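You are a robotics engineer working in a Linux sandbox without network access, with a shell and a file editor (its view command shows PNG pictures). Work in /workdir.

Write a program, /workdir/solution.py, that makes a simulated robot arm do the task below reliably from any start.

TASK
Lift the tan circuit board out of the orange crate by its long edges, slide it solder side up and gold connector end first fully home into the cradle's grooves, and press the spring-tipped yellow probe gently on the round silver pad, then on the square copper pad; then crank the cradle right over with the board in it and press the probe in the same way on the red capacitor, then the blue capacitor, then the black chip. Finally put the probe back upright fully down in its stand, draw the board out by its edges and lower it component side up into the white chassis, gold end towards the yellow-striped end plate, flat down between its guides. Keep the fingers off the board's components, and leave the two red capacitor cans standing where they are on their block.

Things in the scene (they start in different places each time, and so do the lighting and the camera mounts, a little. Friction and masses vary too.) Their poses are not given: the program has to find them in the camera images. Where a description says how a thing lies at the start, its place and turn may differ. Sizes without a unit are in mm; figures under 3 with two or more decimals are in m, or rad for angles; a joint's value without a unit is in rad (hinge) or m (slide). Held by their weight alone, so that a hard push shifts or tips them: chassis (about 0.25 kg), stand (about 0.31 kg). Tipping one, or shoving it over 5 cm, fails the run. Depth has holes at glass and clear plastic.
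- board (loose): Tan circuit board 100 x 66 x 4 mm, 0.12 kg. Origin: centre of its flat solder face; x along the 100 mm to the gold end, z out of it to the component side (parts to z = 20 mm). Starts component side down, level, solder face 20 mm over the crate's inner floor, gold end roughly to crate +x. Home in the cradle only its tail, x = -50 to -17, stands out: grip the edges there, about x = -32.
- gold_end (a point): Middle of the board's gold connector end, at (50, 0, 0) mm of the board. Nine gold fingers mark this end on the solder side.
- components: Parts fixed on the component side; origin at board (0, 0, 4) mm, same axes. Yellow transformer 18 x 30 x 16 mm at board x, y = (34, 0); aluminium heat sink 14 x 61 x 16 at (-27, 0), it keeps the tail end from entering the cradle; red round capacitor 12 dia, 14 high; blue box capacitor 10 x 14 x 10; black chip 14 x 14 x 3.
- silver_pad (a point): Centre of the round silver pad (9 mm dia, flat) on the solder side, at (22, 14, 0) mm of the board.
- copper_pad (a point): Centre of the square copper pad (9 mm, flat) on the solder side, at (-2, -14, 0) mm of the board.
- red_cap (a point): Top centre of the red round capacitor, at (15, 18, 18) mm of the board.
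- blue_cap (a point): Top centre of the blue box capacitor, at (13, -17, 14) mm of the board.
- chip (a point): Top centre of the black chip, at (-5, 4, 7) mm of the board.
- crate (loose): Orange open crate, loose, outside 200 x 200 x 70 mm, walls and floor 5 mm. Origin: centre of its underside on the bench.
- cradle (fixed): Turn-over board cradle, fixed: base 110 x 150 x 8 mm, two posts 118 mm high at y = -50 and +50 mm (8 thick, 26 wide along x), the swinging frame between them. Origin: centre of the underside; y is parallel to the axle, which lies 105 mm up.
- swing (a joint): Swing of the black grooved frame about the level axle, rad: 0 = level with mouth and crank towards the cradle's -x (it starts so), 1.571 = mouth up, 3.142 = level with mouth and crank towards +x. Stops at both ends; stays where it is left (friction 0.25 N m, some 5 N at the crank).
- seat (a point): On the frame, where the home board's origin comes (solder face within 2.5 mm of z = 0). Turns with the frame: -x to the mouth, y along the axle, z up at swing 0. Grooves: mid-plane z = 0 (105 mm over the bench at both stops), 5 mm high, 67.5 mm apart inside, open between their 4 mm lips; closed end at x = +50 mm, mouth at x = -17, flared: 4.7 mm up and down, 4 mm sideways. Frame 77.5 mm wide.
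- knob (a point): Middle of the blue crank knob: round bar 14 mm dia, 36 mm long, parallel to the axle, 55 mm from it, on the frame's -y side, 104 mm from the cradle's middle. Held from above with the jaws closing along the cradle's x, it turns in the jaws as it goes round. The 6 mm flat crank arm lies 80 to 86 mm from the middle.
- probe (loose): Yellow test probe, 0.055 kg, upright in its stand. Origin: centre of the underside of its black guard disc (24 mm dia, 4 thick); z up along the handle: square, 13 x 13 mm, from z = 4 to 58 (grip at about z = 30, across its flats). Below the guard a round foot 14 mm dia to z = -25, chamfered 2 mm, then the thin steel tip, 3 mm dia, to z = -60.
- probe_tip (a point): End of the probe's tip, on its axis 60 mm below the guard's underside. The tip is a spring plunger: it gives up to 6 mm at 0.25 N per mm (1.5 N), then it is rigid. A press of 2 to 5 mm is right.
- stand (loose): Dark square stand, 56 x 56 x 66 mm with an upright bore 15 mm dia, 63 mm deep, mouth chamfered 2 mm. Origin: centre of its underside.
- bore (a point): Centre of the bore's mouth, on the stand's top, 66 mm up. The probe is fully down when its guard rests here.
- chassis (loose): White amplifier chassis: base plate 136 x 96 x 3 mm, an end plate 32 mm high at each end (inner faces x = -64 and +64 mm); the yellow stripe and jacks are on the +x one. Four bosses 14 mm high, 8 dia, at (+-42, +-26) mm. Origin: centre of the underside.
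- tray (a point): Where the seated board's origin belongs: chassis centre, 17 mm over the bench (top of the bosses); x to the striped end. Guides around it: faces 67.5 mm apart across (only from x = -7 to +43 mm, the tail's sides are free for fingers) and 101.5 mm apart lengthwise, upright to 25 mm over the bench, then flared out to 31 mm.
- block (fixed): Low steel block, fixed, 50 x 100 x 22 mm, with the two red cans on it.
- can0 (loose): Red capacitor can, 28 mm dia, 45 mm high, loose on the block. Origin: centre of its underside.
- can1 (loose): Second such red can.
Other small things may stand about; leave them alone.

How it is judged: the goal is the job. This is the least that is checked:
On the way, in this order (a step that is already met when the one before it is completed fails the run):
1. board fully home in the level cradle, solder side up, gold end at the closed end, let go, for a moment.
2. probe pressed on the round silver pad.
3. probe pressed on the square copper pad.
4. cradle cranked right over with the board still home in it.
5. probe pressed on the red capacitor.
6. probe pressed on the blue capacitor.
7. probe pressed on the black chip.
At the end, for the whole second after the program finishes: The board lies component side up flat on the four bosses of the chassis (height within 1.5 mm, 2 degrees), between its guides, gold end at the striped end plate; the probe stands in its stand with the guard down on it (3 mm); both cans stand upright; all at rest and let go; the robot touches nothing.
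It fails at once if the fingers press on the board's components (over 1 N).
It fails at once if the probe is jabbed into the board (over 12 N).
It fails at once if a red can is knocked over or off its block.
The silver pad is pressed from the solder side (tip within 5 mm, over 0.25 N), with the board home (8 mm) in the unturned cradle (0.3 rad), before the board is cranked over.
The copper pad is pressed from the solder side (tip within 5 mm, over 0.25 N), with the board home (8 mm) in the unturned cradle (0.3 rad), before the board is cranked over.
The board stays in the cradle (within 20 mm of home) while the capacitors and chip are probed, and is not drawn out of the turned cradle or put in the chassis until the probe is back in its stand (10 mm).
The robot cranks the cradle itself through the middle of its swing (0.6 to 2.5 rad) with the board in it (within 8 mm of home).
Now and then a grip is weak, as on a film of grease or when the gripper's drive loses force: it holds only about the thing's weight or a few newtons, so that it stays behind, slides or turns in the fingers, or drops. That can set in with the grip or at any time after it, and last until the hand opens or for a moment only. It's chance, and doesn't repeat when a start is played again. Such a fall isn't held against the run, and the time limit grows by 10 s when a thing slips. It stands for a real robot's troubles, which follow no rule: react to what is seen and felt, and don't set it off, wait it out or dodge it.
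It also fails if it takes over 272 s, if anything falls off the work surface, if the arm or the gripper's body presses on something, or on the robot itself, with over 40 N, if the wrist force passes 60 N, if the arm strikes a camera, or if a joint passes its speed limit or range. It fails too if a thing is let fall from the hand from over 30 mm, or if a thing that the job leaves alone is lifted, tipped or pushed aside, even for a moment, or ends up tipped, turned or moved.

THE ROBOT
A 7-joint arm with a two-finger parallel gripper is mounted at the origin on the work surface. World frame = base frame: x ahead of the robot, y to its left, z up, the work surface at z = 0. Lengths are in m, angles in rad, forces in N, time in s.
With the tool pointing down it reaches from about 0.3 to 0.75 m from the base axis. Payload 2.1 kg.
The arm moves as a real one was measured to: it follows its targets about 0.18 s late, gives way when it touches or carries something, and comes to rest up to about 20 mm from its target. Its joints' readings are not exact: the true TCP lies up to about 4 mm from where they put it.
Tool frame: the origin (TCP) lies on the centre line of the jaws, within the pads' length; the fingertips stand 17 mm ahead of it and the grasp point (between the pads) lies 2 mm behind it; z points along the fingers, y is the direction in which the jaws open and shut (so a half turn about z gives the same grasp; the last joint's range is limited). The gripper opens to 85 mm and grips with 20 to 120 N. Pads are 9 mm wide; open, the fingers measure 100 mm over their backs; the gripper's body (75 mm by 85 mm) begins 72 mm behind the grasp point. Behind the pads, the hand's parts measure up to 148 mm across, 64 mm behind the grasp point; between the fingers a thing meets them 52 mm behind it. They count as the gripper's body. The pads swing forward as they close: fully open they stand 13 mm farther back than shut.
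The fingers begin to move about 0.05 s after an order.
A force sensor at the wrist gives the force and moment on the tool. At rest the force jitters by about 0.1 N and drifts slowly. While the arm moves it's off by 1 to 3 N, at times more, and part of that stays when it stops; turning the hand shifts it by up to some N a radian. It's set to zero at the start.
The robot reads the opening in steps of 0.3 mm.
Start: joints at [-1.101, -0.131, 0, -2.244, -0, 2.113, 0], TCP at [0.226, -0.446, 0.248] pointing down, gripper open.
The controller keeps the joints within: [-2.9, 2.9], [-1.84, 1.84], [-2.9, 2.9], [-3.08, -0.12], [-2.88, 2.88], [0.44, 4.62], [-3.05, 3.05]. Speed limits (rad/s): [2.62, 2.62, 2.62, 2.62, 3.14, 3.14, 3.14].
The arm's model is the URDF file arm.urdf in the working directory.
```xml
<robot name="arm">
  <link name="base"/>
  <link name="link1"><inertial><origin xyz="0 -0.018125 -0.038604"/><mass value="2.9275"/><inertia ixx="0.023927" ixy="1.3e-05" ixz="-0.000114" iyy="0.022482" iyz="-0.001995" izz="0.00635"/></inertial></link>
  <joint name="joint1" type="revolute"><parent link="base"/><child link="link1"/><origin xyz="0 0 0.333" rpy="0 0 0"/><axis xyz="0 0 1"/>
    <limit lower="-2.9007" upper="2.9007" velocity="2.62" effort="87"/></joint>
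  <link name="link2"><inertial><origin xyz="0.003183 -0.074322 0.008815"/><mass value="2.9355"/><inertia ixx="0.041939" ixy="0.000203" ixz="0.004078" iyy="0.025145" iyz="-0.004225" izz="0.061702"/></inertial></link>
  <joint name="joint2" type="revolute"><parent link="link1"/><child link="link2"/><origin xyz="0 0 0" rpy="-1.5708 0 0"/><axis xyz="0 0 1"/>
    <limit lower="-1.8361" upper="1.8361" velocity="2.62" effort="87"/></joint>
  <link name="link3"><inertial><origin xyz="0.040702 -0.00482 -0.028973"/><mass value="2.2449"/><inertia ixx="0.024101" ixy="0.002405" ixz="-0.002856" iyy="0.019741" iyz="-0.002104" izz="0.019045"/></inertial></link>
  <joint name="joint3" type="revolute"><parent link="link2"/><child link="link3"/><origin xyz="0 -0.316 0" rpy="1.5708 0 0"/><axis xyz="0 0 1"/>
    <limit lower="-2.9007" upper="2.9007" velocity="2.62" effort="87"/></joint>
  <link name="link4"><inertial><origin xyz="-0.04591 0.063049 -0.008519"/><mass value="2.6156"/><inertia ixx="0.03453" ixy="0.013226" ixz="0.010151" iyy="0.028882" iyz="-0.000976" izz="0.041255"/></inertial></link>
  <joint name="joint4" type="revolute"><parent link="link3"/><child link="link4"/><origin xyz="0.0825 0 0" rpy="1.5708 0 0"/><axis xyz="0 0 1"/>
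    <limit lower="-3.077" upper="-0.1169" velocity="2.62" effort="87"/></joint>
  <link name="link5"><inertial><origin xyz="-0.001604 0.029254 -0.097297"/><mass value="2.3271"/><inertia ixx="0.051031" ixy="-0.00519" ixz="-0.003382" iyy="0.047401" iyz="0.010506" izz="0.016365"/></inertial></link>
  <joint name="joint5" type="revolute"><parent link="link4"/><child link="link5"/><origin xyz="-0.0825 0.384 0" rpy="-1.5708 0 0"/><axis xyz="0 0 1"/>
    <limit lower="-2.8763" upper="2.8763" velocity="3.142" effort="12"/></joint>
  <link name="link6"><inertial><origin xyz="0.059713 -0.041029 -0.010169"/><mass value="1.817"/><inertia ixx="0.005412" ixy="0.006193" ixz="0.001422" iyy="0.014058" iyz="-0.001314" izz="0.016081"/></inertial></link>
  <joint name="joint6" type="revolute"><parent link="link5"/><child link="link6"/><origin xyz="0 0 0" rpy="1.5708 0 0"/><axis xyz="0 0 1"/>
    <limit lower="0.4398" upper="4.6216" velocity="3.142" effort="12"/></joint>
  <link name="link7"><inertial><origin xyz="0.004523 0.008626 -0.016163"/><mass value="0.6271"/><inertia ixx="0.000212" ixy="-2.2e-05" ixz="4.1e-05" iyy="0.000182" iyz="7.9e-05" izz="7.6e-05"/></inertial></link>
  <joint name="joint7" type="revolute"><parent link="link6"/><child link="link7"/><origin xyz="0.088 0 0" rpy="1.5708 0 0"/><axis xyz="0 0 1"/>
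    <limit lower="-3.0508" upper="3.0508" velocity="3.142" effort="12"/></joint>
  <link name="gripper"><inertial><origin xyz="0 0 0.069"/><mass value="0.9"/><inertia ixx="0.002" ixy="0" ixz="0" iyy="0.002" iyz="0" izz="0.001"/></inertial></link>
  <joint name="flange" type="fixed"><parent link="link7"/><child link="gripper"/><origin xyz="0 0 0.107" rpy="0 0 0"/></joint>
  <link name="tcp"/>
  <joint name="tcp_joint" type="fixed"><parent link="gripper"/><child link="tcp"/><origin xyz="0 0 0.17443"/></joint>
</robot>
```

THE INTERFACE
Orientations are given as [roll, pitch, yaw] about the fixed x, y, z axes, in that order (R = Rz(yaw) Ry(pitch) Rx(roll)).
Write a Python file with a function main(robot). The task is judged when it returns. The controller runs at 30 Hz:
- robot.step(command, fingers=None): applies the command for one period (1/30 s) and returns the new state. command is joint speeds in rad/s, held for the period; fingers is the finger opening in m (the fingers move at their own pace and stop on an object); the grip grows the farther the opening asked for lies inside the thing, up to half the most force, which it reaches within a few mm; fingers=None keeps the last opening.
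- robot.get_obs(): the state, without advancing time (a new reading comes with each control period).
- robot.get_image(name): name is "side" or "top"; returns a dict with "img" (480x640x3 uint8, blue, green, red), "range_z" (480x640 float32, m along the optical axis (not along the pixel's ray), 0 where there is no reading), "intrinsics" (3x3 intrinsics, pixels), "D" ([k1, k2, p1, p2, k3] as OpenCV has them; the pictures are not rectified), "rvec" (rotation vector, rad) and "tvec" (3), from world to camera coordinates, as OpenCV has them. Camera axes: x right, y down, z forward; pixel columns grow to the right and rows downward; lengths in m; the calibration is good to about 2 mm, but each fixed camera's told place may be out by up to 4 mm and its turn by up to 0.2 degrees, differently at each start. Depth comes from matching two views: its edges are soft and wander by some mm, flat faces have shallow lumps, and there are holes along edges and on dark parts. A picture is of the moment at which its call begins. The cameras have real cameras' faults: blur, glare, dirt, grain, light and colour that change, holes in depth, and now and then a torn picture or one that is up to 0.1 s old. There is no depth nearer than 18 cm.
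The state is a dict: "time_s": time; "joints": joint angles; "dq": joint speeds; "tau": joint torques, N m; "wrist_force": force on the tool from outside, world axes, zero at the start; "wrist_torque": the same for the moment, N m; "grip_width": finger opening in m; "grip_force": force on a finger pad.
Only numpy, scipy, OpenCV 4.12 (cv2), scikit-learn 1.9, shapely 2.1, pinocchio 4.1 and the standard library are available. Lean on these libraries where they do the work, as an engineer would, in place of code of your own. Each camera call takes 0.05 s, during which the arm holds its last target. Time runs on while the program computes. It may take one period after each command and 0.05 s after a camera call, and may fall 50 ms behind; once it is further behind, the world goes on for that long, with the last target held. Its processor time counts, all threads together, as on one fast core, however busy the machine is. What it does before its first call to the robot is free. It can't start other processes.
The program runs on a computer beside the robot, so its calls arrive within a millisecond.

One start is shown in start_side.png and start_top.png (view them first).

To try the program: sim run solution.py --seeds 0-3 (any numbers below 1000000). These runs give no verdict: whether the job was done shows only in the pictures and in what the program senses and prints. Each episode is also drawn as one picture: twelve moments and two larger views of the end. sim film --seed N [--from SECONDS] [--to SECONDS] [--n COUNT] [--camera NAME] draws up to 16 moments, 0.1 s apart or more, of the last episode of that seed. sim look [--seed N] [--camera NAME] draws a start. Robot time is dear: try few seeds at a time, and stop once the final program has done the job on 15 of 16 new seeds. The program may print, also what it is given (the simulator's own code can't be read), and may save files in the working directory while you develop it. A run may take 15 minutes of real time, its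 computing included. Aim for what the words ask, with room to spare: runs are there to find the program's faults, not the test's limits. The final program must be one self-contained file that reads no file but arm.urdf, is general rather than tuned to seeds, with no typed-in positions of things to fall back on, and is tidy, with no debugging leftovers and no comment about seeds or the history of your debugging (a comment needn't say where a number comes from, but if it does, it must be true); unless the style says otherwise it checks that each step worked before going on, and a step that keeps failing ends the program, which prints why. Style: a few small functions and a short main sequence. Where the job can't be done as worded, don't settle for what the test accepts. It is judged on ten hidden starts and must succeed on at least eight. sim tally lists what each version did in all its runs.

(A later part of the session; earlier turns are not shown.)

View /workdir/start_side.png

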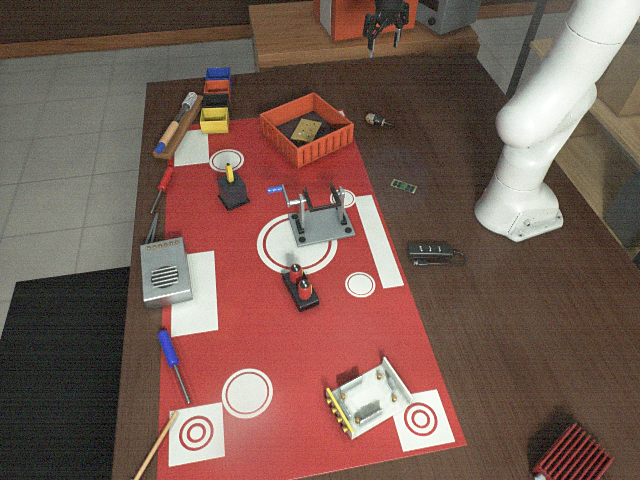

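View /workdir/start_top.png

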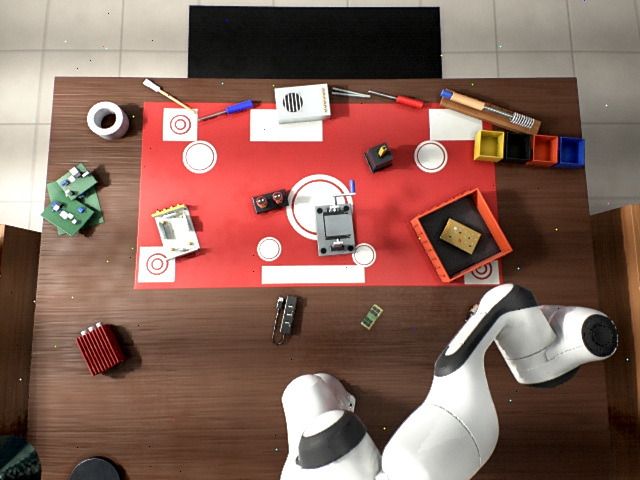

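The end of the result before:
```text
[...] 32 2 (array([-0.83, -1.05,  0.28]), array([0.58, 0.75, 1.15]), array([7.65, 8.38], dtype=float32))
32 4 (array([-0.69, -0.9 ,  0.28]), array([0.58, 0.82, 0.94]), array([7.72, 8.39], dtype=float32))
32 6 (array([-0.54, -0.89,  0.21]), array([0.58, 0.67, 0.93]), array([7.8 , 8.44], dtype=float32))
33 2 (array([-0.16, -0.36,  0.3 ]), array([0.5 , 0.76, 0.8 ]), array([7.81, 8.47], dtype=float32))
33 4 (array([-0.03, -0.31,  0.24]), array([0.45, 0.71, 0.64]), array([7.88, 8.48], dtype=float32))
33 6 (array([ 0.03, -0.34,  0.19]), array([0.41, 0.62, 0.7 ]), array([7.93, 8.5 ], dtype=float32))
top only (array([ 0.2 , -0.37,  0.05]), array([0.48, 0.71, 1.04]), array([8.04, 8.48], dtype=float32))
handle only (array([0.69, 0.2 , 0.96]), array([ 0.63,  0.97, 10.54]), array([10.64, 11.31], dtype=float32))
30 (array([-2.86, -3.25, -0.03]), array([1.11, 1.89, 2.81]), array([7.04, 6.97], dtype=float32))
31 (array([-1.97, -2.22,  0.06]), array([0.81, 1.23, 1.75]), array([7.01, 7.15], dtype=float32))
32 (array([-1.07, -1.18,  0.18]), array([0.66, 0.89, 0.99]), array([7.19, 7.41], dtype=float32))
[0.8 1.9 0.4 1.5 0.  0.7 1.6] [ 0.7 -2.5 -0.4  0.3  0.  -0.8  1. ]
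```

```bash
cd /workdir; cat > dev/ctl.py <<'E'
from collections import deque
import numpy as np, pinocchio as pin
DT=1/30; MM=1e-3
JOINT_K = np.diag([40., 30, 50, 25, 35, 25, 10]); TOOL_K = np.diag([400.] * 3 + [15.] * 3)
JOINT_D = np.diag([4., 6, 5, 5, 3, 2, 1]); TOOL_D = np.diag([37.] * 3 + [2.] * 3)
FRICTION = np.array([.75, 1.25, .6, 1., .4, .57, .52])
P=dict(fs=.85,ki=2.5,kp=.3,tau=.15,v0=.006)
def rot(h): return pin.rpy.rpyToMatrix(np.pi,h[4],h[3])
class Arm:
    def __init__(s,robot):
        s.robot=robot; s.model=pin.buildModelFromUrdf('arm.urdf'); s.data=s.model.createData()
        s.tcp=s.model.getFrameId('tcp'); s.flange=s.model.getFrameId('gripper')
        s.obs=robot.get_obs(); s.sent=s.obs['joints'].copy(); s.refs=deque([s.sent.copy()]*3,3); s.trim=np.zeros(7); s.speed=np.zeros(7)
        T=s.fk(s.sent); s.goal=np.r_[T[:3,3],s.sent[0]-s.sent[6],0]; s.log=[]
    def fk(s,q):
        pin.framesForwardKinematics(s.model,s.data,q); return s.data.oMf[s.tcp].homogeneous
    def jac(s,q,f): return pin.computeFrameJacobian(s.model,s.data,q,f,pin.LOCAL_WORLD_ALIGNED)
    def tick(s,goal):
        q=s.refs[-1].copy()
        for _ in range(2):
            T=s.fk(q); J=s.jac(q,s.tcp); J[:,2]=0
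            q+=np.linalg.lstsq(J,np.r_[goal[:3]-T[:3,3],pin.log3(rot(goal)@T[:3,:3].T)],rcond=None)[0]
        v=(q-s.refs[-1])/DT; a=(v-s.speed)/DT; s.speed=v
        e=s.refs[0]-s.obs['joints']
        J=s.jac(q,s.flange); K=JOINT_K+J.T@TOOL_K@J; B=JOINT_D+J.T@TOOL_D@J
        s.trim+=P['ki']*DT*K@np.clip(e,-.004,.004)
        tq=s.trim+B@v+P['fs']*FRICTION*np.clip((v+e/P['tau'])/P['v0'],-1,1)+P['kp']*K@e+pin.crba(s.model,s.data,q)@np.clip(a,-3,3)
        c=np.clip((q+np.linalg.solve(K,tq)-s.sent)/DT,-2,2)
        s.obs=s.robot.step(c); s.sent=s.sent+c*DT; s.refs.append(q); s.goal=goal
        s.log.append(np.r_[s.obs['time_s'],s.fk(s.obs['joints'])[:3,3]-s.fk(s.refs[0])[:3,3],s.obs['joints']-s.refs[0],c])
    def move(s,g,T,lin=False,hold=1):
        a=s.goal; n=int(T*30)
        for i in range(1,n+1):
            u=i/n
            if not lin: u=u**3*(10-15*u+6*u*u)
            s.tick(a+(np.array(g)-a)*u)
        for i in range(int(hold*30)): s.tick(s.goal)
def seq(a):
    a.move([.45,-.3,.25,-1,0],2); a.move([.45,-.05,.2,0,0],2)
    a.move([.45,-.05,.18,0,0],4,1); a.move([.45,-.05,.2,0,0],1); a.move([.47,-.05,.2,0,0],2,1); a.move([.45,-.05,.2,0,0],1);a.move([.45,.02,.2,0,0],3,1)
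    a.move([.62,.3,.2,1.5,0],2);a.move([.62,.3,.1,1.5,0],1.2)
if __name__=='__main__':
    import sys; sys.path.insert(0,'dev'); from fake import Fake; from plot import plot
    pan=[]
    for fs in (.8,1,1.25):
        a=Arm(Fake(fs)); seq(a); L=np.array(a.log); pan+=[(f'{fs} pos',np.clip(L[:,1:4]*1e3,-4,4)),('q',np.clip(L[:,4:11]*1e3,-10,10))]
    plot(L[:,0],pan)
E
OMP_NUM_THREADS=1 python3 dev/ctl.py
```

View /workdir/pics/p.png

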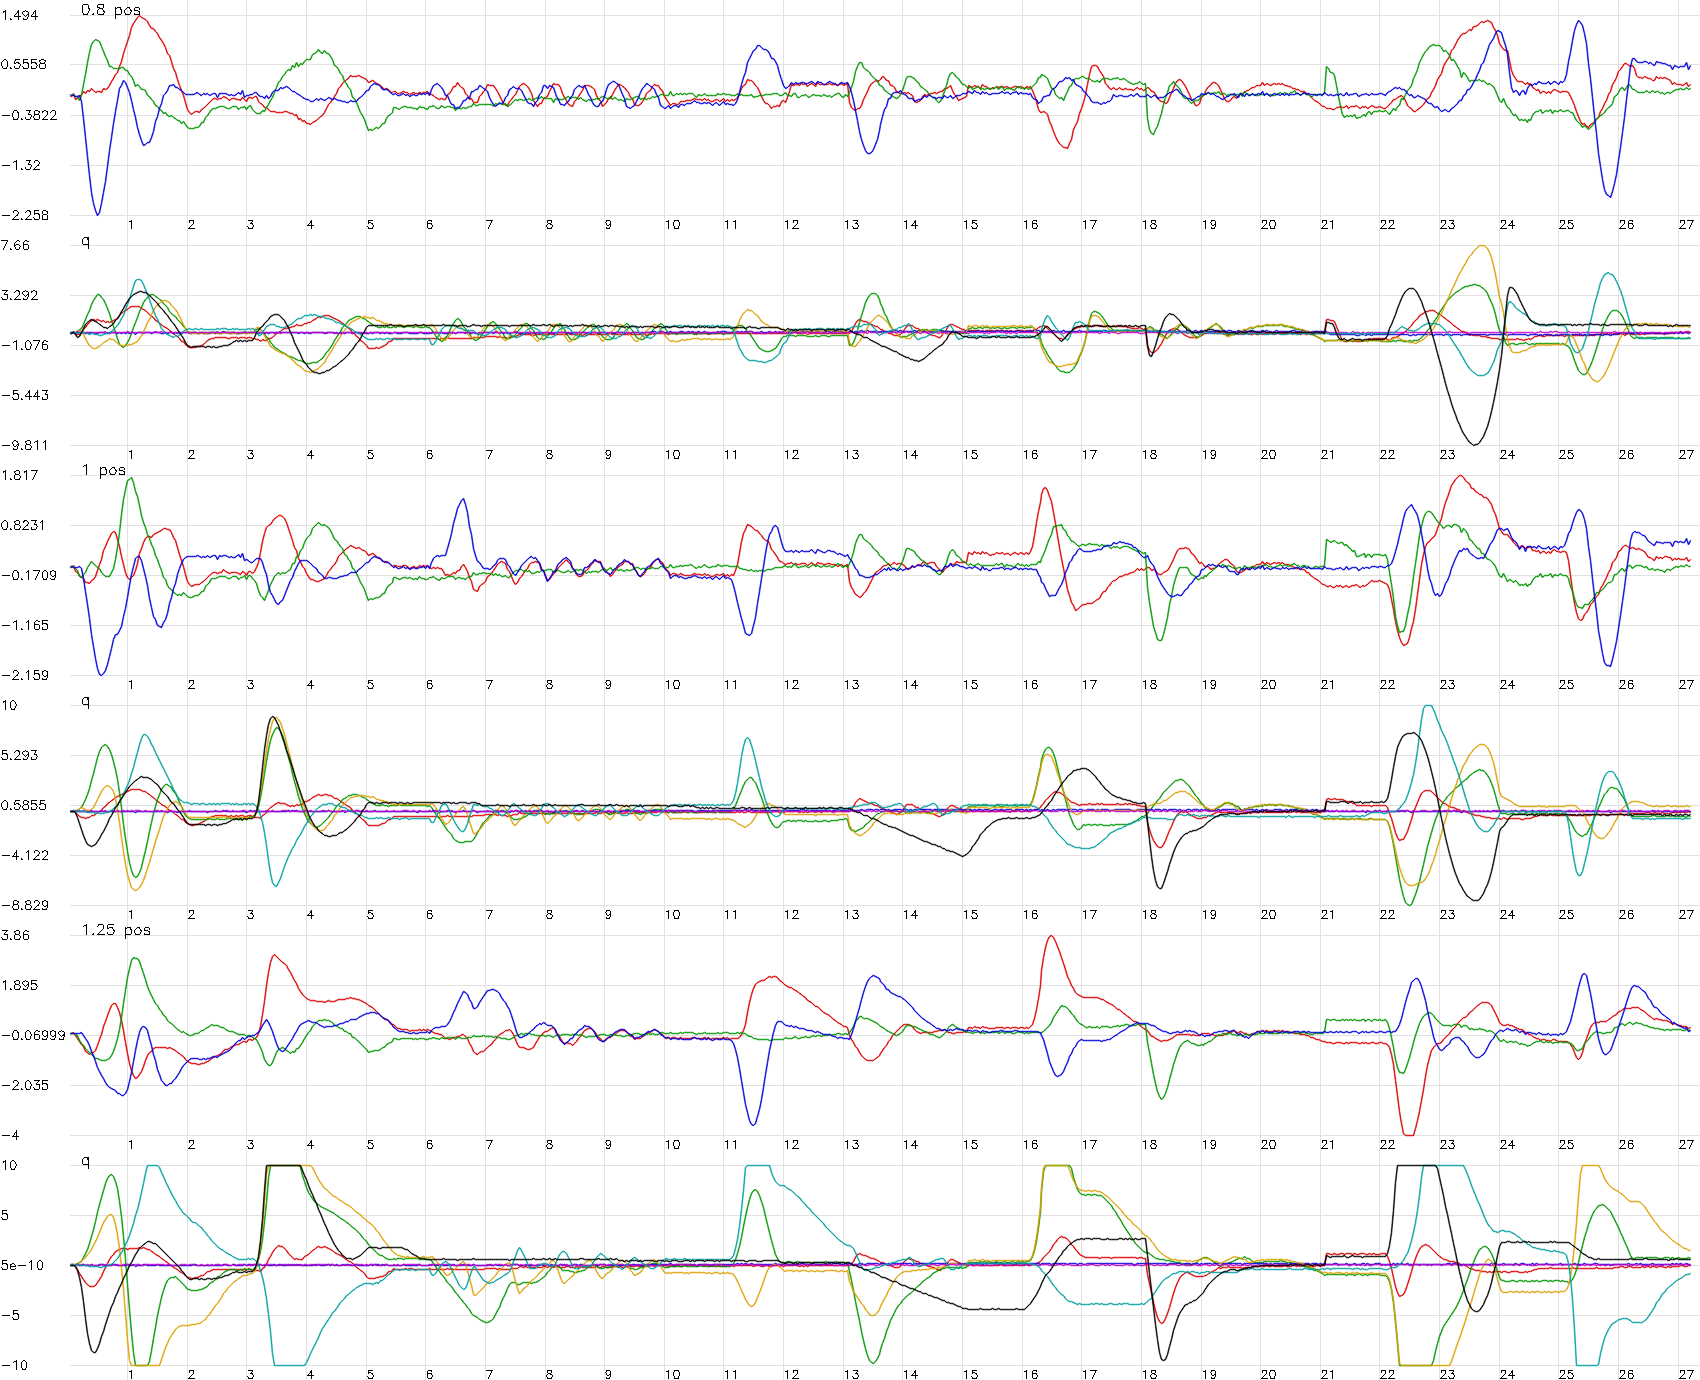

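```bash
cd /workdir; cat > solution.py <<'E'
"""Test a circuit board in the turn-over cradle and fit it into the chassis."""
from collections import deque

import cv2
import numpy as np
import pinocchio as pin
from scipy.optimize import least_squares
from scipy.spatial.transform import Rotation

cv2.setNumThreads(1)
MM, DT = 1e-3, 1 / 30
UP = np.array([0.0, 0.0, 1.0])


class Failed(Exception):
    """A step went wrong and cannot be put right."""


# ---------------------------------------------------------------- geometry

def pose(x=0.0, y=0.0, z=0.0, roll=0.0, pitch=0.0, yaw=0.0):
    return pin.SE3(pin.rpy.rpyToMatrix(roll, pitch, yaw), np.array([x, y, z], float)).homogeneous


def planar(v):
    return pose(v[0], v[1], yaw=v[2])


def twist(v):
    return pin.SE3(pin.exp3(np.array(v[3:], float)), np.array(v[:3], float)).homogeneous


def apply(T, points):
    return np.asarray(points) @ T[:3, :3].T + T[:3, 3]


def at(T, x, y, z):
    """World position of the point given in mm of frame T."""
    return apply(T, MM * np.array([x, y, z], float))


def heading(T):
    return np.arctan2(T[1, 0], T[0, 0])


def nearest(angle, to, period):
    return angle + period * np.round((to - angle) / period)


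def box(x0, x1, y0, y1, z0, z1):
    return MM * np.array([(x, y, z) for x in (x0, x1) for y in (y0, y1) for z in (z0, z1)], float)


def drum(x, y, radius, z0, z1):
    turn = np.linspace(0, 2 * np.pi, 12, endpoint=False)
    return MM * np.array([(x + radius * np.cos(a), y + radius * np.sin(a), z) for a in turn for z in (z0, z1)])


# Shapes are lists of convex parts in the thing's own frame; later parts hide earlier ones.
AXLE, CRANK, KNOB_Y = 105, 55, -104
CLOSED_END = 32.5
SEAT_X = CLOSED_END - 50
KNOB = drum(-CRANK, AXLE, 7, KNOB_Y - 18, KNOB_Y + 18)[:, [0, 2, 1]]
RAILS = [box(-35, 36, -38.75, -29.75, 100, 110), box(-35, 36, 29.75, 38.75, 100, 110)]
BASE = box(-55, 55, -75, 75, 0, 8)
CRADLE = [BASE, *[drum(x, y, 8.5, 8, 9) for x in (-40, 40) for y in (-60, 60)], *RAILS, KNOB]
CRADLE_RELIEF = [BASE, *RAILS, KNOB, box(32, 37, -39, 39, 100, 110), box(-13, 13, -54, -46, 8, 118),
                 box(-13, 13, 46, 54, 8, 118), box(-6, 6, -86, -39, 100, 110), box(-60, 6, -86, -80, 100, 110)]
STAND_TOP = 66
HANDLE = box(-6.5, 6.5, -6.5, 6.5, 4, 58)
PROBE = [drum(0, 0, 1.5, -60, -25), drum(0, 0, 7, -25, 0), drum(0, 0, 12, 0, 4), HANDLE]
STAND = [box(-33, 33, -33, 33, 0, 5), box(-28, 28, -28, 28, 5, STAND_TOP), HANDLE + STAND_TOP * MM * UP]
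CHASSIS = [box(-68, 68, -48, 48, 0, 3), box(-68, -64, -48, 48, 0, 32), box(64, 68, -48, 48, 0, 32),
           *[drum(x, y, 4, 3, 17) for x in (-42, 42) for y in (-26, 26)]]
CHASSIS_RELIEF = [*CHASSIS, box(-7, 43, 34, 39, 3, 31), box(-7, 43, -39, -34, 3, 31), box(51, 55, -18, 18, 3, 31),
                  box(68, 74, -36, 36, 0, 24)]
BOARD = [box(-50, 50, -33, 33, 0, 4)]
BOARD_IN_CRATE = [box(-62, 62, -45, 45, 0, 5), box(-50, 50, -33, 33, 21, 25)]
PADS = {"silver pad": (22, 14, 0), "copper pad": (-2, -14, 0)}
COMPONENTS = {"red capacitor": (15, 18, 18), "blue capacitor": (13, -17, 14), "chip": (-5, 4, 7)}


# ---------------------------------------------------------------- vision

class View:
    """One camera's undistorted colour and depth, merged from several shots."""

    def __init__(self, robot, name, count):
        shots = [robot.get_image(name) for _ in range(count)]
        self.K = np.asarray(shots[0]["intrinsics"], float)
        self.T = twist(np.r_[shots[0]["tvec"], shots[0]["rvec"]])
        maps = cv2.initUndistortRectifyMap(self.K, np.asarray(shots[0]["D"], float), None, self.K, (640, 480),
                                           cv2.CV_32FC1)
        colour = np.median([s["img"] for s in shots], axis=0).astype(np.float32)
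        depths = np.array([s["range_z"] for s in shots])
        depth = depths.sum(0) / np.maximum((depths > 0).sum(0), 1)
        self.img = cv2.remap(colour, *maps, cv2.INTER_CUBIC)
        self.depth = cv2.remap(depth.astype(np.float32), *maps, cv2.INTER_NEAREST)

    def project(self, points):
        p = apply(self.T, points) @ self.K.T
        return p[..., :2] / p[..., 2:]

    def colour(self, uv):
        return cv2.remap(self.img, uv.astype(np.float32), None, cv2.INTER_LINEAR)

    def cloud(self):
        v, u = np.nonzero(self.depth)
        rays = np.c_[u, v, np.ones(len(u))] @ np.linalg.inv(self.K).T
        return apply(np.linalg.inv(self.T), rays * self.depth[v, u, None])


CELL, MAP_CORNER, MAP_SHAPE = 4 * MM, np.array([0.2, -0.62]), (310, 150)


def height_map(view):
    """Heights over the bench of the area that the arm can reach."""
    points = view.cloud()
    cells = np.round((points[:, :2] - MAP_CORNER) / CELL).astype(int)
    keep = ((cells >= 0) & (cells < MAP_SHAPE[::-1])).all(1) & (points[:, 2] < 0.16)
    points, cells = points[keep], cells[keep]
    bench = np.abs(points[:, 2] - np.median(points[:, 2])) < 6 * MM
    plane = np.c_[points[:, :2], np.ones(len(points))]
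    heights = points[:, 2] - plane @ np.linalg.lstsq(plane[bench], points[bench, 2], rcond=None)[0]
    grid = np.full(MAP_SHAPE, -1, np.float32)
    np.maximum.at(grid, (cells[:, 1], cells[:, 0]), heights)
    return np.where(grid < -0.5, np.maximum(cv2.medianBlur(grid, 3), 0), grid)


def relief(parts, yaw, size):
    """The height map that a shape would give."""
    fine = np.zeros((4 * size, 4 * size), np.float32)
    for part in sorted(parts, key=lambda p: p[:, 2].max()):
        xy = apply(pose(yaw=yaw), part)[:, :2] * 4 / CELL + (len(fine) - 1) / 2
        cv2.fillConvexPoly(fine, cv2.convexHull(np.round(xy).astype(np.int32)), float(part[:, 2].max()))
    return cv2.GaussianBlur(cv2.resize(fine, (size, size), interpolation=cv2.INTER_AREA), (0, 0), 1.5)


def spot(grid, parts, span):
    """Rough (x, y, yaw) of a shape in the height map; its yaw repeats after `span` degrees."""
    reach = int(np.linalg.norm(np.vstack(parts)[:, :2], axis=1).max() / CELL) + 3
    padded = cv2.copyMakeBorder(grid, *[reach] * 4, cv2.BORDER_CONSTANT)
    found = []
    for yaw in np.radians(np.arange(0, span, 6)):
        shape = relief(parts, yaw, 2 * reach + 1)
        mask = cv2.dilate((shape > MM).astype(np.float32), np.ones((3, 3)))
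        spread = np.var(shape[mask > 0]) * mask.sum()
        misfit, _, cell, _ = cv2.minMaxLoc(cv2.matchTemplate(padded, shape, cv2.TM_SQDIFF, mask=mask) / spread)
        found.append((misfit, *(MAP_CORNER + CELL * np.array(cell)), yaw))
    return np.array(min(found)[1:])


def outline(view, parts, T, gap=1.5):
    """Points along the parts' visible silhouettes (in the shape's frame) and their normals in the image."""
    points, normals, hulls = [], [], []
    for part in parts[::-1]:
        uv = view.project(apply(T, part))
        ring = cv2.convexHull(uv.astype(np.float32), returnPoints=False)[:, 0]
        for a, b in zip(ring, np.roll(ring, -1)):
            along = uv[b] - uv[a]
            length = np.linalg.norm(along)
            count = int(length / gap + 0.6)
            for share in (np.arange(count) + 0.5) / max(count, 1):
                if all(cv2.pointPolygonTest(hull, uv[a] + share * along, True) < -0.7 for hull in hulls):
                    points.append(part[a] + share * (part[b] - part[a]))
                    normals.append([along[1] / length, -along[0] / length])
        hulls.append(uv[ring].astype(np.float32))
    return np.array(points), np.array(normals)


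def contrast(view, uv, normals):
    return np.linalg.norm(view.colour(uv + 0.6 * normals) - view.colour(uv - 0.6 * normals), axis=-1)


def edge_scores(views, parts, poses):
    """How strongly the outline shows at each of some nearby poses."""
    total = 0
    for view in views:
        points, normals = outline(view, parts, poses[len(poses) // 2], gap=2.5)
        uv = view.project(points @ poses[:, :3, :3].transpose(0, 2, 1) + poses[:, None, :3, 3])
        total = total + np.sqrt(contrast(view, uv, normals)).mean(1)
    return total / len(views)


def edges(view, parts, T, reach):
    """For each outline point, the colour edge within `reach` pixels and a weight for it."""
    points, normals = outline(view, parts, T)
    steps = np.arange(-reach, reach + 0.01, 0.2)
    uv = view.project(apply(T, points))
    profile = contrast(view, uv[:, None] + steps[:, None] * normals[:, None], normals[:, None])
    peak = np.argmax(profile * np.exp(-0.5 * (steps / reach) ** 2), axis=1)
    near = np.exp(-0.5 * ((steps - steps[peak, None]) / 0.7) ** 2) * profile ** 3 + 1e-9
    shift = (near * steps).sum(1) / near.sum(1)
    weight = np.clip(profile[np.arange(len(peak)), peak] / 50, 0, 1) * (np.abs(steps[peak]) < reach - 0.1)
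    return points, normals, uv + shift[:, None] * normals, weight


def fit(sights, start, spread):
    """Adjust parameters until the outlines of sights(x) = [(view, parts, pose), ...] lie on colour edges."""
    x = start = np.array(start, float)

    def misses(x):
        gaps = [weight * ((view.project(apply(T, points)) - uv) * normals).sum(1)
                for (view, _, T), (points, normals, uv, weight) in zip(sights(x), found)]
        return np.concatenate([*gaps, 0.4 * (x - start) / spread])

    for reach in (2.4, 1.8, 1.4, 1.4):
        found = [edges(*sight, reach) for sight in sights(x)]
        x = least_squares(misses, x, loss="soft_l1", f_scale=0.3, x_scale=spread, max_nfev=5).x
    return x


def locate(views, parts, guess):
    """Exact (x, y, yaw) of a shape that stands within 12 mm and 6 degrees of the guess."""
    shifts = np.arange(-12, 13, 2) * MM
    tries = guess + np.stack(np.meshgrid(shifts, shifts, np.radians(np.arange(-6, 7, 2))), -1).reshape(-1, 3)
    best = tries[edge_scores(views, parts, np.array([planar(v) for v in tries])).argmax()]
    return fit(lambda v: [(view, parts, planar(v)) for view in views], best, np.array([0.01, 0.01, 0.2]))


def pad_evidence(views, board):
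    """Positive if the silver and copper pads show where this pose of the board puts them."""
    points = apply(board, MM * np.array([(22, 14, 0), (-22, -14, 0), (2, 14, 0), (-2, -14, 0)]))
    total = 0
    for view in views:
        uv = view.project(points)
        u, v = np.round(uv).astype(int).T
        seen = view.depth[v, u] > apply(view.T, points)[:, 2] - 20 * MM
        blue, green, _ = view.colour(uv[None])[0].T
        total += seen[:2].all() * (blue[0] - blue[1]) + seen[2:].all() * (green[2] - green[3])
    return total


class Scene:
    """The cameras, brought into agreement with each other, and the poses of the things they found."""

    def __init__(self, robot):
        self.robot = robot
        top, side = views = View(robot, "top", 7), View(robot, "side", 5)
        grid = height_map(top)
        cradle = locate([top], CRADLE, spot(grid, CRADLE_RELIEF, 360))
        side.T = side.T @ pose(*(locate([side], CRADLE, cradle) - cradle)[:2])
        stand = locate(views, STAND, spot(grid, STAND, 90))
        chassis = locate(views, CHASSIS, spot(grid, CHASSIS_RELIEF, 360))

        def sights(x):
            return [(view, parts, np.linalg.inv(view.T) @ twist(error) @ view.T @ planar(place))
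                    for view, error in zip(views, x[9:].reshape(2, 6))
                    for parts, place in zip((CRADLE, STAND, CHASSIS), x[:9].reshape(3, 3))]

        x = fit(sights, np.r_[cradle, stand, chassis, np.zeros(12)],
                np.r_[[0.01, 0.01, 0.2] * 3, [0.002] * 6, [0.005] * 3, [0.003] * 3])
        self.cradle, self.stand, self.chassis = map(planar, x[:9].reshape(3, 3))
        top.T, side.T = twist(x[9:15]) @ top.T, twist(x[15:]) @ side.T
        self.mounts = {"top": top.T, "side": side.T}
        board = planar(locate([top], BOARD_IN_CRATE[1:], spot(grid, BOARD_IN_CRATE, 180)))
        self.board = max((board @ pose(z=25 * MM, roll=np.pi, yaw=turn) for turn in (0, np.pi)),
                         key=lambda T: pad_evidence(views, T))

    def look(self, name="side", count=3):
        view = View(self.robot, name, count)
        view.T = self.mounts[name]
        return view

    def seat(self, swing):
        """Pose of the board when it is home and the frame is at either stop."""
        lying = pose(x=SEAT_X * MM, z=2 * MM, roll=np.pi)
        return self.cradle @ pose(z=(AXLE - 0.5) * MM, pitch=swing) @ lying


# ---------------------------------------------------------------- arm

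# The arm acts like a damped spring in its joints and at its flange, working against dry friction.
JOINT_K, FLANGE_K = np.diag([40.0, 30, 50, 25, 35, 25, 10]), np.diag([400.0] * 3 + [15.0] * 3)
JOINT_D, FLANGE_D = np.diag([4.0, 6, 5, 5, 3, 2, 1]), np.diag([37.0] * 3 + [2.0] * 3)
FRICTION = 0.92 * np.array([0.75, 1.25, 0.6, 1.0, 0.4, 0.57, 0.52])
TRAVEL_Z = 0.225


def hand_pose(goal):
    """Tool pose for a goal (x, y, z, yaw, pitch); at zero pitch the tool points down."""
    return pose(*goal[:3], roll=np.pi, pitch=goal[4], yaw=goal[3])


class Arm:
    """Cartesian motion in the cameras' world frame, with friction compensation and force guards."""

    def __init__(self, robot):
        self.robot, self.obs = robot, robot.get_obs()
        self.model = pin.buildModelFromUrdf("arm.urdf")
        self.data = self.model.createData()
        self.tcp, self.flange = self.model.getFrameId("tcp"), self.model.getFrameId("gripper")
        self.sent = self.obs["joints"].copy()
        self.wanted = deque([self.sent] * 3, maxlen=3)
        self.forces = deque([self.obs["wrist_force"]], maxlen=10)
        self.speed, self.trim, self.offset = np.zeros(7), np.zeros(7), np.zeros(3)
        self.opening = None
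        self.goal = np.r_[self.position(), self.sent[0] - self.sent[6], 0.0]

    def pose(self, q=None):
        pin.framesForwardKinematics(self.model, self.data, self.obs["joints"] if q is None else q)
        return pose(*self.offset) @ self.data.oMf[self.tcp].homogeneous

    def position(self):
        return self.pose()[:3, 3]

    def jacobian(self, q, frame):
        return pin.computeFrameJacobian(self.model, self.data, q, frame, pin.LOCAL_WORLD_ALIGNED)

    def force(self, count=3):
        return np.mean(list(self.forces)[-count:], axis=0)

    def solve(self, goal):
        """Joint angles for a goal near the last one; the third joint stays where it is."""
        q, want = self.wanted[-1].copy(), hand_pose(goal)
        for _ in range(2):
            T, J = self.pose(q), self.jacobian(q, self.tcp)
            J[:, 2] = 0
            q += np.linalg.lstsq(J, np.r_[want[:3, 3] - T[:3, 3], pin.log3(want[:3, :3] @ T[:3, :3].T)], rcond=None)[0]
        return q

    def tick(self, goal, soft=False):
        """One control period. The target leads the wanted angles by the spring stretch that the motion needs."""
        q = self.solve(goal)
        speed = (q - self.wanted[-1]) / DT
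        error = self.wanted[0] - self.obs["joints"]
        J = self.jacobian(q, self.flange)
        stiffness, damping = JOINT_K + J.T @ FLANGE_K @ J, JOINT_D + J.T @ FLANGE_D @ J
        if not soft:
            self.trim += 2.5 * DT * stiffness @ np.clip(error, -0.007, 0.007)
        torque = (self.trim + damping @ speed + 0.3 * stiffness @ error
                  + FRICTION * np.clip((speed + error / 0.15) / 0.006, -1, 1)
                  + pin.crba(self.model, self.data, q) @ np.clip((speed - self.speed) / DT, -3, 3))
        command = np.clip((q + np.linalg.solve(stiffness, torque) - self.sent) / DT, -2, 2)
        self.obs = self.robot.step(command, self.opening)
        self.sent, self.speed, self.goal = self.sent + command * DT, speed, goal
        self.wanted.append(q)
        self.forces.append(self.obs["wrist_force"])

    def wait(self, seconds, soft=False):
        for _ in range(round(seconds / DT)):
            self.tick(self.goal, soft)

    def settle(self):
        for _ in range(40):
            self.tick(self.goal)
            if np.linalg.norm(self.position() - self.goal[:3]) < 0.7 * MM and np.abs(self.obs["dq"]).max() < 0.01:
                return

    def follow(self, path, seconds, limit=15.0, soft=False):
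        """Run smoothly along path(0..1). False if a force over the limit stopped it."""
        rest, count = self.force(), int(seconds / DT) + 1
        for u in np.arange(1, count + 1) / count:
            self.tick(path(u ** 3 * (10 - 15 * u + 6 * u * u)), soft)
            if np.linalg.norm(self.force() - rest) > limit:
                self.relax()
                return False
        return True

    def move(self, position, yaw=None, pitch=None, speed=0.3, limit=15.0):
        start = self.goal
        end = np.r_[position, start[3] if yaw is None else yaw, start[4] if pitch is None else pitch]
        distance, turn = np.linalg.norm(end[:3] - start[:3]), np.abs(end[3:] - start[3:]).max()
        seconds = max(distance / speed, 2.4 * np.sqrt(distance), turn / 0.8, np.sqrt(turn), 0.3)
        return self.follow(lambda s: start + s * (end - start), seconds, limit)

    def go(self, position, yaw=None, pitch=None, speed=0.3):
        if not self.move(position, yaw, pitch, speed):
            raise Failed(f"the hand met an obstacle at {np.round(self.position(), 3)}")

    def rise(self, z=TRAVEL_Z):
        self.go(np.r_[self.goal[:2], z])

    def over(self, position, yaw, z=TRAVEL_Z):
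        """Go up to travelling height and across to above a position."""
        if self.goal[2] < z - MM:
            self.rise(z)
        self.go(np.r_[position[:2], z], yaw, 0.0)

    def relax(self):
        """Stop pushing: take the present position as the goal."""
        self.goal = np.r_[self.position(), self.goal[3:]]
        self.wanted.extend([self.solve(self.goal)] * 3)
        self.speed = np.zeros(7)

    def feel(self, direction, distance, speed, limit, give=0.0):
        """Advance until something pushes back with `limit` N; `give` (m/s per N) yields to sideways forces.

        Returns where the TCP was then, or None if nothing was met."""
        self.wait(0.15, soft=True)
        rest, trim, goal = self.force(5), self.trim.copy(), self.goal.copy()
        for k in range(int(distance / speed / DT) + 8):
            push = self.force() - rest
            if -push @ direction > limit:
                met, self.trim = self.position(), trim
                self.relax()
                return met
            aside = push - direction * (push @ direction)
            aside *= max(0.0, 1 - 1.0 / (np.linalg.norm(aside) + 1e-9))
            advance = np.clip(distance - k * speed * DT, 0, speed * DT)
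            goal = goal + np.r_[direction * advance + give * DT * aside, 0, 0]
            self.tick(goal)
        return None

    def fingers(self, opening, speed=0.06):
        """Move the fingers at a set pace while the arm stays soft; returns the opening reached."""
        start = self.obs["grip_width"]
        for self.opening in np.linspace(start, opening, int(abs(opening - start) / speed / DT) + 2)[1:]:
            self.tick(self.goal, soft=True)
        self.wait(0.3, soft=True)
        return self.obs["grip_width"]

    def wrist_yaw(self, yaw, period=np.pi):
        """The equivalent of a hand yaw that is nearest to the present one."""
        return nearest(yaw, self.goal[3], period)


# ---------------------------------------------------------------- steps

TIP, TIP_HALF_WIDTH, TIP_THICKNESS = 17, 4.5, 7.5
TAIL = -33
BOARD_BELOW = 3
PROBE_GRIP = 30


def touch(arm, direction, distance):
    start = arm.goal[:3]
    met = arm.feel(direction, distance, 0.012, 2.5)
    if met is None:
        raise Failed("the fingertips did not find the cradle")
    arm.go(start)
    return met


def calibrate(arm, scene):
    """Tie the arm's frame to the cameras' by touching the cradle with the shut fingers."""
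    cradle = scene.cradle
    x, y = cradle[:3, 0], cradle[:3, 1]
    arm.opening = 0.0
    inside = at(cradle, 8, 0, 98 + TIP)
    arm.over(inside, nearest(heading(cradle), -np.pi / 2, np.pi))
    arm.go(inside)
    arm.go(at(cradle, 8, 8, 98 + TIP))
    a = touch(arm, y, 0.03)
    arm.go(at(cradle, 8, -8, 98 + TIP))
    b = touch(arm, -y, 0.03)
    dy = (inside - (a + b) / 2) @ y
    arm.go(at(cradle, 14, 0, 98 + TIP))
    c = touch(arm, x, 0.03)
    dx = (at(cradle, CLOSED_END - TIP_HALF_WIDTH, 0, 0) - c) @ x
    arm.offset += dx * x + dy * y
    arm.goal = arm.goal + np.r_[dx * x + dy * y, 0, 0]
    arm.rise((128 + TIP) * MM)
    arm.go(at(cradle, 0, 50, 126 + TIP))
    dz = (118 + TIP) * MM - touch(arm, -UP, 0.02)[2]
    arm.offset += dz * UP
    arm.goal = arm.goal + np.r_[dz * UP, 0, 0]
    print("offset", np.round([dx / MM, dy / MM, dz / MM], 1), "gap", (a - b) @ y / MM)


def tail_grip(board):
    return at(board, TAIL, 0, 2) + BOARD_BELOW * MM * UP


def grip_board(arm, board, yaw):
    arm.opening = 0.08
    grip = tail_grip(board)
    arm.over(grip, yaw)
    arm.go(grip + 0.025 * UP)
    arm.settle()
    arm.go(grip, speed=0.04)
    arm.settle()
    print("width", arm.fingers(0.058), arm.obs["grip_force"])
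    arm.relax()


def insert_board(arm, scene):
    yaw = nearest(heading(scene.board), np.arctan2(scene.board[1, 3], scene.board[0, 3]), np.pi)
    grip_board(arm, scene.board, yaw)
    arm.rise(0.12)
    scene.look()
    seat = scene.seat(0)
    inward = seat[:3, 0]
    mouth = tail_grip(seat) - 0.072 * inward + 0.5 * MM * UP
    arm.over(mouth, nearest(yaw + heading(seat) - heading(scene.board), 0, 2 * np.pi))
    arm.go(mouth + 0.04 * UP)
    arm.settle()
    scene.look()
    arm.go(mouth, speed=0.04)
    arm.settle()
    scene.look()
    met = arm.feel(inward, 0.08, 0.02, 7, give=0.002)
    print("home", np.round(apply(np.linalg.inv(seat), met) / MM, 1))
    arm.wait(0.3, soft=True)
    arm.fingers(0.08)
    arm.rise()
    scene.look()


def take_probe(arm, scene):
    grip = at(scene.stand, 0, 0, STAND_TOP + PROBE_GRIP)
    arm.opening = 0.03
    arm.over(grip, nearest(heading(scene.stand), 0, np.pi / 2))
    arm.go(grip + 0.05 * UP)
    arm.settle()
    arm.go(grip, speed=0.05)
    arm.settle()
    scene.look()
    print("width", arm.fingers(0.007, 0.025), arm.obs["grip_force"])
    taken = arm.goal
    arm.go(grip + 0.03 * UP, speed=0.03)
    arm.rise()
    return taken


def press(arm, scene, point):
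    contact = point + (60 + PROBE_GRIP) * MM * UP
    arm.over(contact, 0.0)
    arm.settle()
    scene.look()
    arm.go(contact + 6 * MM * UP)
    arm.settle()
    print("press", arm.obs["time_s"])
    arm.feel(-UP, 0.0095, 0.004, 2.5)
    arm.wait(0.3)
    scene.look()
    arm.go(contact + 6 * MM * UP)


def return_probe(arm, scene, taken):
    arm.over(taken[:3], taken[3])
    arm.go(taken[:3] + 0.032 * UP)
    arm.settle()
    met = arm.feel(-UP, 0.038, 0.015, 2.5)
    print("stand", np.round((met - taken[:3]) / MM, 1))
    arm.fingers(0.03, 0.03)
    arm.rise()


def crank(arm, scene):
    def knob(swing):
        return at(scene.cradle, -CRANK * np.cos(swing), KNOB_Y - 2, AXLE + CRANK * np.sin(swing) + 2)

    yaw = nearest(heading(scene.cradle) + np.pi / 2, 0, np.pi)
    arm.opening = 0.03
    arm.over(knob(0), yaw)
    arm.go(knob(0))
    arm.settle()
    print("knob", arm.obs["time_s"], arm.fingers(0.0125, 0.03), arm.obs["grip_force"])
    print(arm.follow(lambda s: np.r_[knob(np.pi * s), yaw, 0], 6, 30, soft=True))
    arm.wait(0.3, soft=True)
    scene.look()
    arm.fingers(0.03)
    arm.rise(0.145)
    arm.fingers(0, 0.15)
    met = arm.feel(-UP, 0.025, 0.015, 9)
    print("knob top", met[2] / MM - TIP)
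    arm.rise()
    scene.look()


def fit_board(arm, scene):
    seat = scene.seat(np.pi)
    yaw = nearest(heading(seat), heading(scene.chassis), 2 * np.pi)
    grip_board(arm, seat, yaw)
    print("draw", arm.feel(-seat[:3, 0], 0.073, 0.025, 12, give=0.002))
    arm.rise(0.16)
    scene.look()
    tray = scene.chassis @ pose(z=17 * MM)
    grip = tail_grip(tray)
    arm.over(grip, heading(tray))
    arm.go(grip + 0.022 * UP)
    arm.settle()
    scene.look()
    met = arm.feel(-UP, 0.028, 0.01, 4, give=0.002)
    print("tray", np.round(apply(np.linalg.inv(tray), met) / MM, 1))
    arm.fingers(0.08)
    arm.rise()
    scene.look()


def main(robot):
    arm = Arm(robot)
    arm.go([0.1, -0.49, 0.25])
    arm.wait(0.2)
    scene = Scene(robot)
    calibrate(arm, scene)
    insert_board(arm, scene)
    for swing, points in ((0, PADS), (np.pi, COMPONENTS)):
        if swing:
            crank(arm, scene)
        taken = take_probe(arm, scene)
        for point in points.values():
            press(arm, scene, at(scene.seat(swing), *point))
        return_probe(arm, scene, taken)
    fit_board(arm, scene)
E
cat > dev/run.py <<'E'
import sys,pickle,os,numpy as np,traceback,builtins
sys.dont_write_bytecode=True
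sys.path.insert(0,'/workdir')
import solution as S
LOG=[];LOOKS=[];ST={}
_tick=S.Arm.tick
def tick(s,goal,soft=False):
    _tick(s,goal,soft); o=s.obs; ST['arm']=s
    LOG.append(np.r_[o['time_s'],s.position(),s.goal,o['wrist_force'],o['wrist_torque'],o['grip_width'],o['grip_force'],o['joints']-s.wanted[0],s.trim,o['joints'],s.opening or 0])
S.Arm.tick=tick
_look=S.Scene.look
def look(s,name='side',count=3):
    v=_look(s,name,count); a=ST['arm']; ST['scene']=s
    LOOKS.append(dict(t=a.obs['time_s'],name=name,img=np.clip(v.img,0,255).astype(np.uint8),depth=(v.depth*1e4).astype(np.uint16),K=v.K,T=v.T,hand=a.pose(),by=sys._getframe(1).f_code.co_name))
    return v
S.Scene.look=look
S.print=lambda *a:builtins.print('%6.1f'%(ST['arm'].obs['time_s'] if 'arm' in ST else 0),*a)
def main(robot):
    key=int(abs(robot.get_image('top')['tvec'][0])*1e8)
    try: S.main(robot)
    except Exception: traceback.print_exc()
    sc={k:v for k,v in vars(ST['scene']).items() if k!='robot'} if 'scene' in ST else {}
    pickle.dump((np.array(LOG),sc),open(f'data/run_{key}.log','wb'))
    pickle.dump(LOOKS[-40:],open(f'data/run_{key}.img','wb'))
    print(f'data/run_{key}')
E
cat > dev/go.sh <<'E'
#!/bin/bash
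cd /workdir
sim run ${2:-dev/run.py} --seeds $1 | tee data/last.txt
awk '/^seed [0-9]+: /{s=$2; sub(":","",s)} /data\/run_/{print "mv",$1".log","data/r" s ".log; mv",$1".img","data/r" s ".img"}' data/last.txt | sh
E
chmod +x dev/go.sh
cat > dev/sc.py <<'E'
import sys; sys.path.insert(0,'.'); sys.path.insert(0,'dev')
import solution as S, numpy as np, time
from ld import shots
class R:
    def __init__(s,i): s.d=shots(i); s.k=0
    def get_image(s,n): s.k+=1; return s.d[n][s.k%len(s.d[n])]
if __name__=='__main__':
  for i in (2,9,11):
    t=time.time(); sc=S.Scene(R(i)); print([np.round([*T[:2,3],S.heading(T)],3) for T in (sc.cradle,sc.stand,sc.chassis,sc.board)],time.time()-t)
E
OMP_NUM_THREADS=1 python3 dev/sc.py && time dev/go.sh 2
```

```text
[array([0.598, 0.002, 1.534]), array([0.651, 0.21 , 0.169]), array([ 0.508,  0.316, -0.31 ]), array([ 0.48 , -0.21 ,  0.021])] 1.4181087017059326
[array([0.458, 0.112, 1.273]), array([0.619, 0.177, 1.387]), array([ 0.515, -0.377,  0.29 ]), array([ 0.459,  0.385, -1.118])] 1.3955190181732178
[array([ 0.578, -0.054,  1.675]), array([0.607, 0.139, 1.338]), array([ 0.357,  0.262, -0.255]), array([ 0.345, -0.385, -1.45 ])] 1.3821830749511719
seed 2: ran (34.02 s, 1.12 s of it while the program computed)
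  peaks (forces smoothed over 0.04 s; joint_speed as a share of its limit): {'wrist_N': 4.6, 'joint_speed': 0.62}
  printed:
    Traceback (most recent call last):
      File "/workdir/dev/run.py", line 20, in main
        try: S.main(robot)
             ~~~~~~^^^^^^^
      File "/workdir/solution.py", line 588, in main
        insert_board(arm, scene)
        ~~~~~~~~~~~~^^^^^^^^^^^^
      File "/workdir/solution.py", line 493, in insert_board
        print("home", np.round(apply(np.linalg.inv(seat), met) / MM, 1))
                               ~~~~~^^^^^^^^^^^^^^^^^^^^^^^^^^
      File "/workdir/solution.py", line 34, in apply
        return np.asarray(points) @ T[:3, :3].T + T[:3, 3]
               ~~~~~~~~~~~~~~~~~~~^~~~~~~~~~~~~
    ValueError: matmul: Input operand 0 does not have enough dimensions (has 0, gufunc core with signature (n?,k),(k,m?)->(n?,m?) requires 1)
      14.6 offset [ 4.5 -2.6 -1.3] gap 44.57135740574237
      21.1 width 0.06558199999999999 3.733651153743267
    data/run_867002
seed 2 drawn, picture: /workdir/pics/film_34_2.png
1 run

real	0m43.750s
user	0m0.033s
sys	0m0.015s
```

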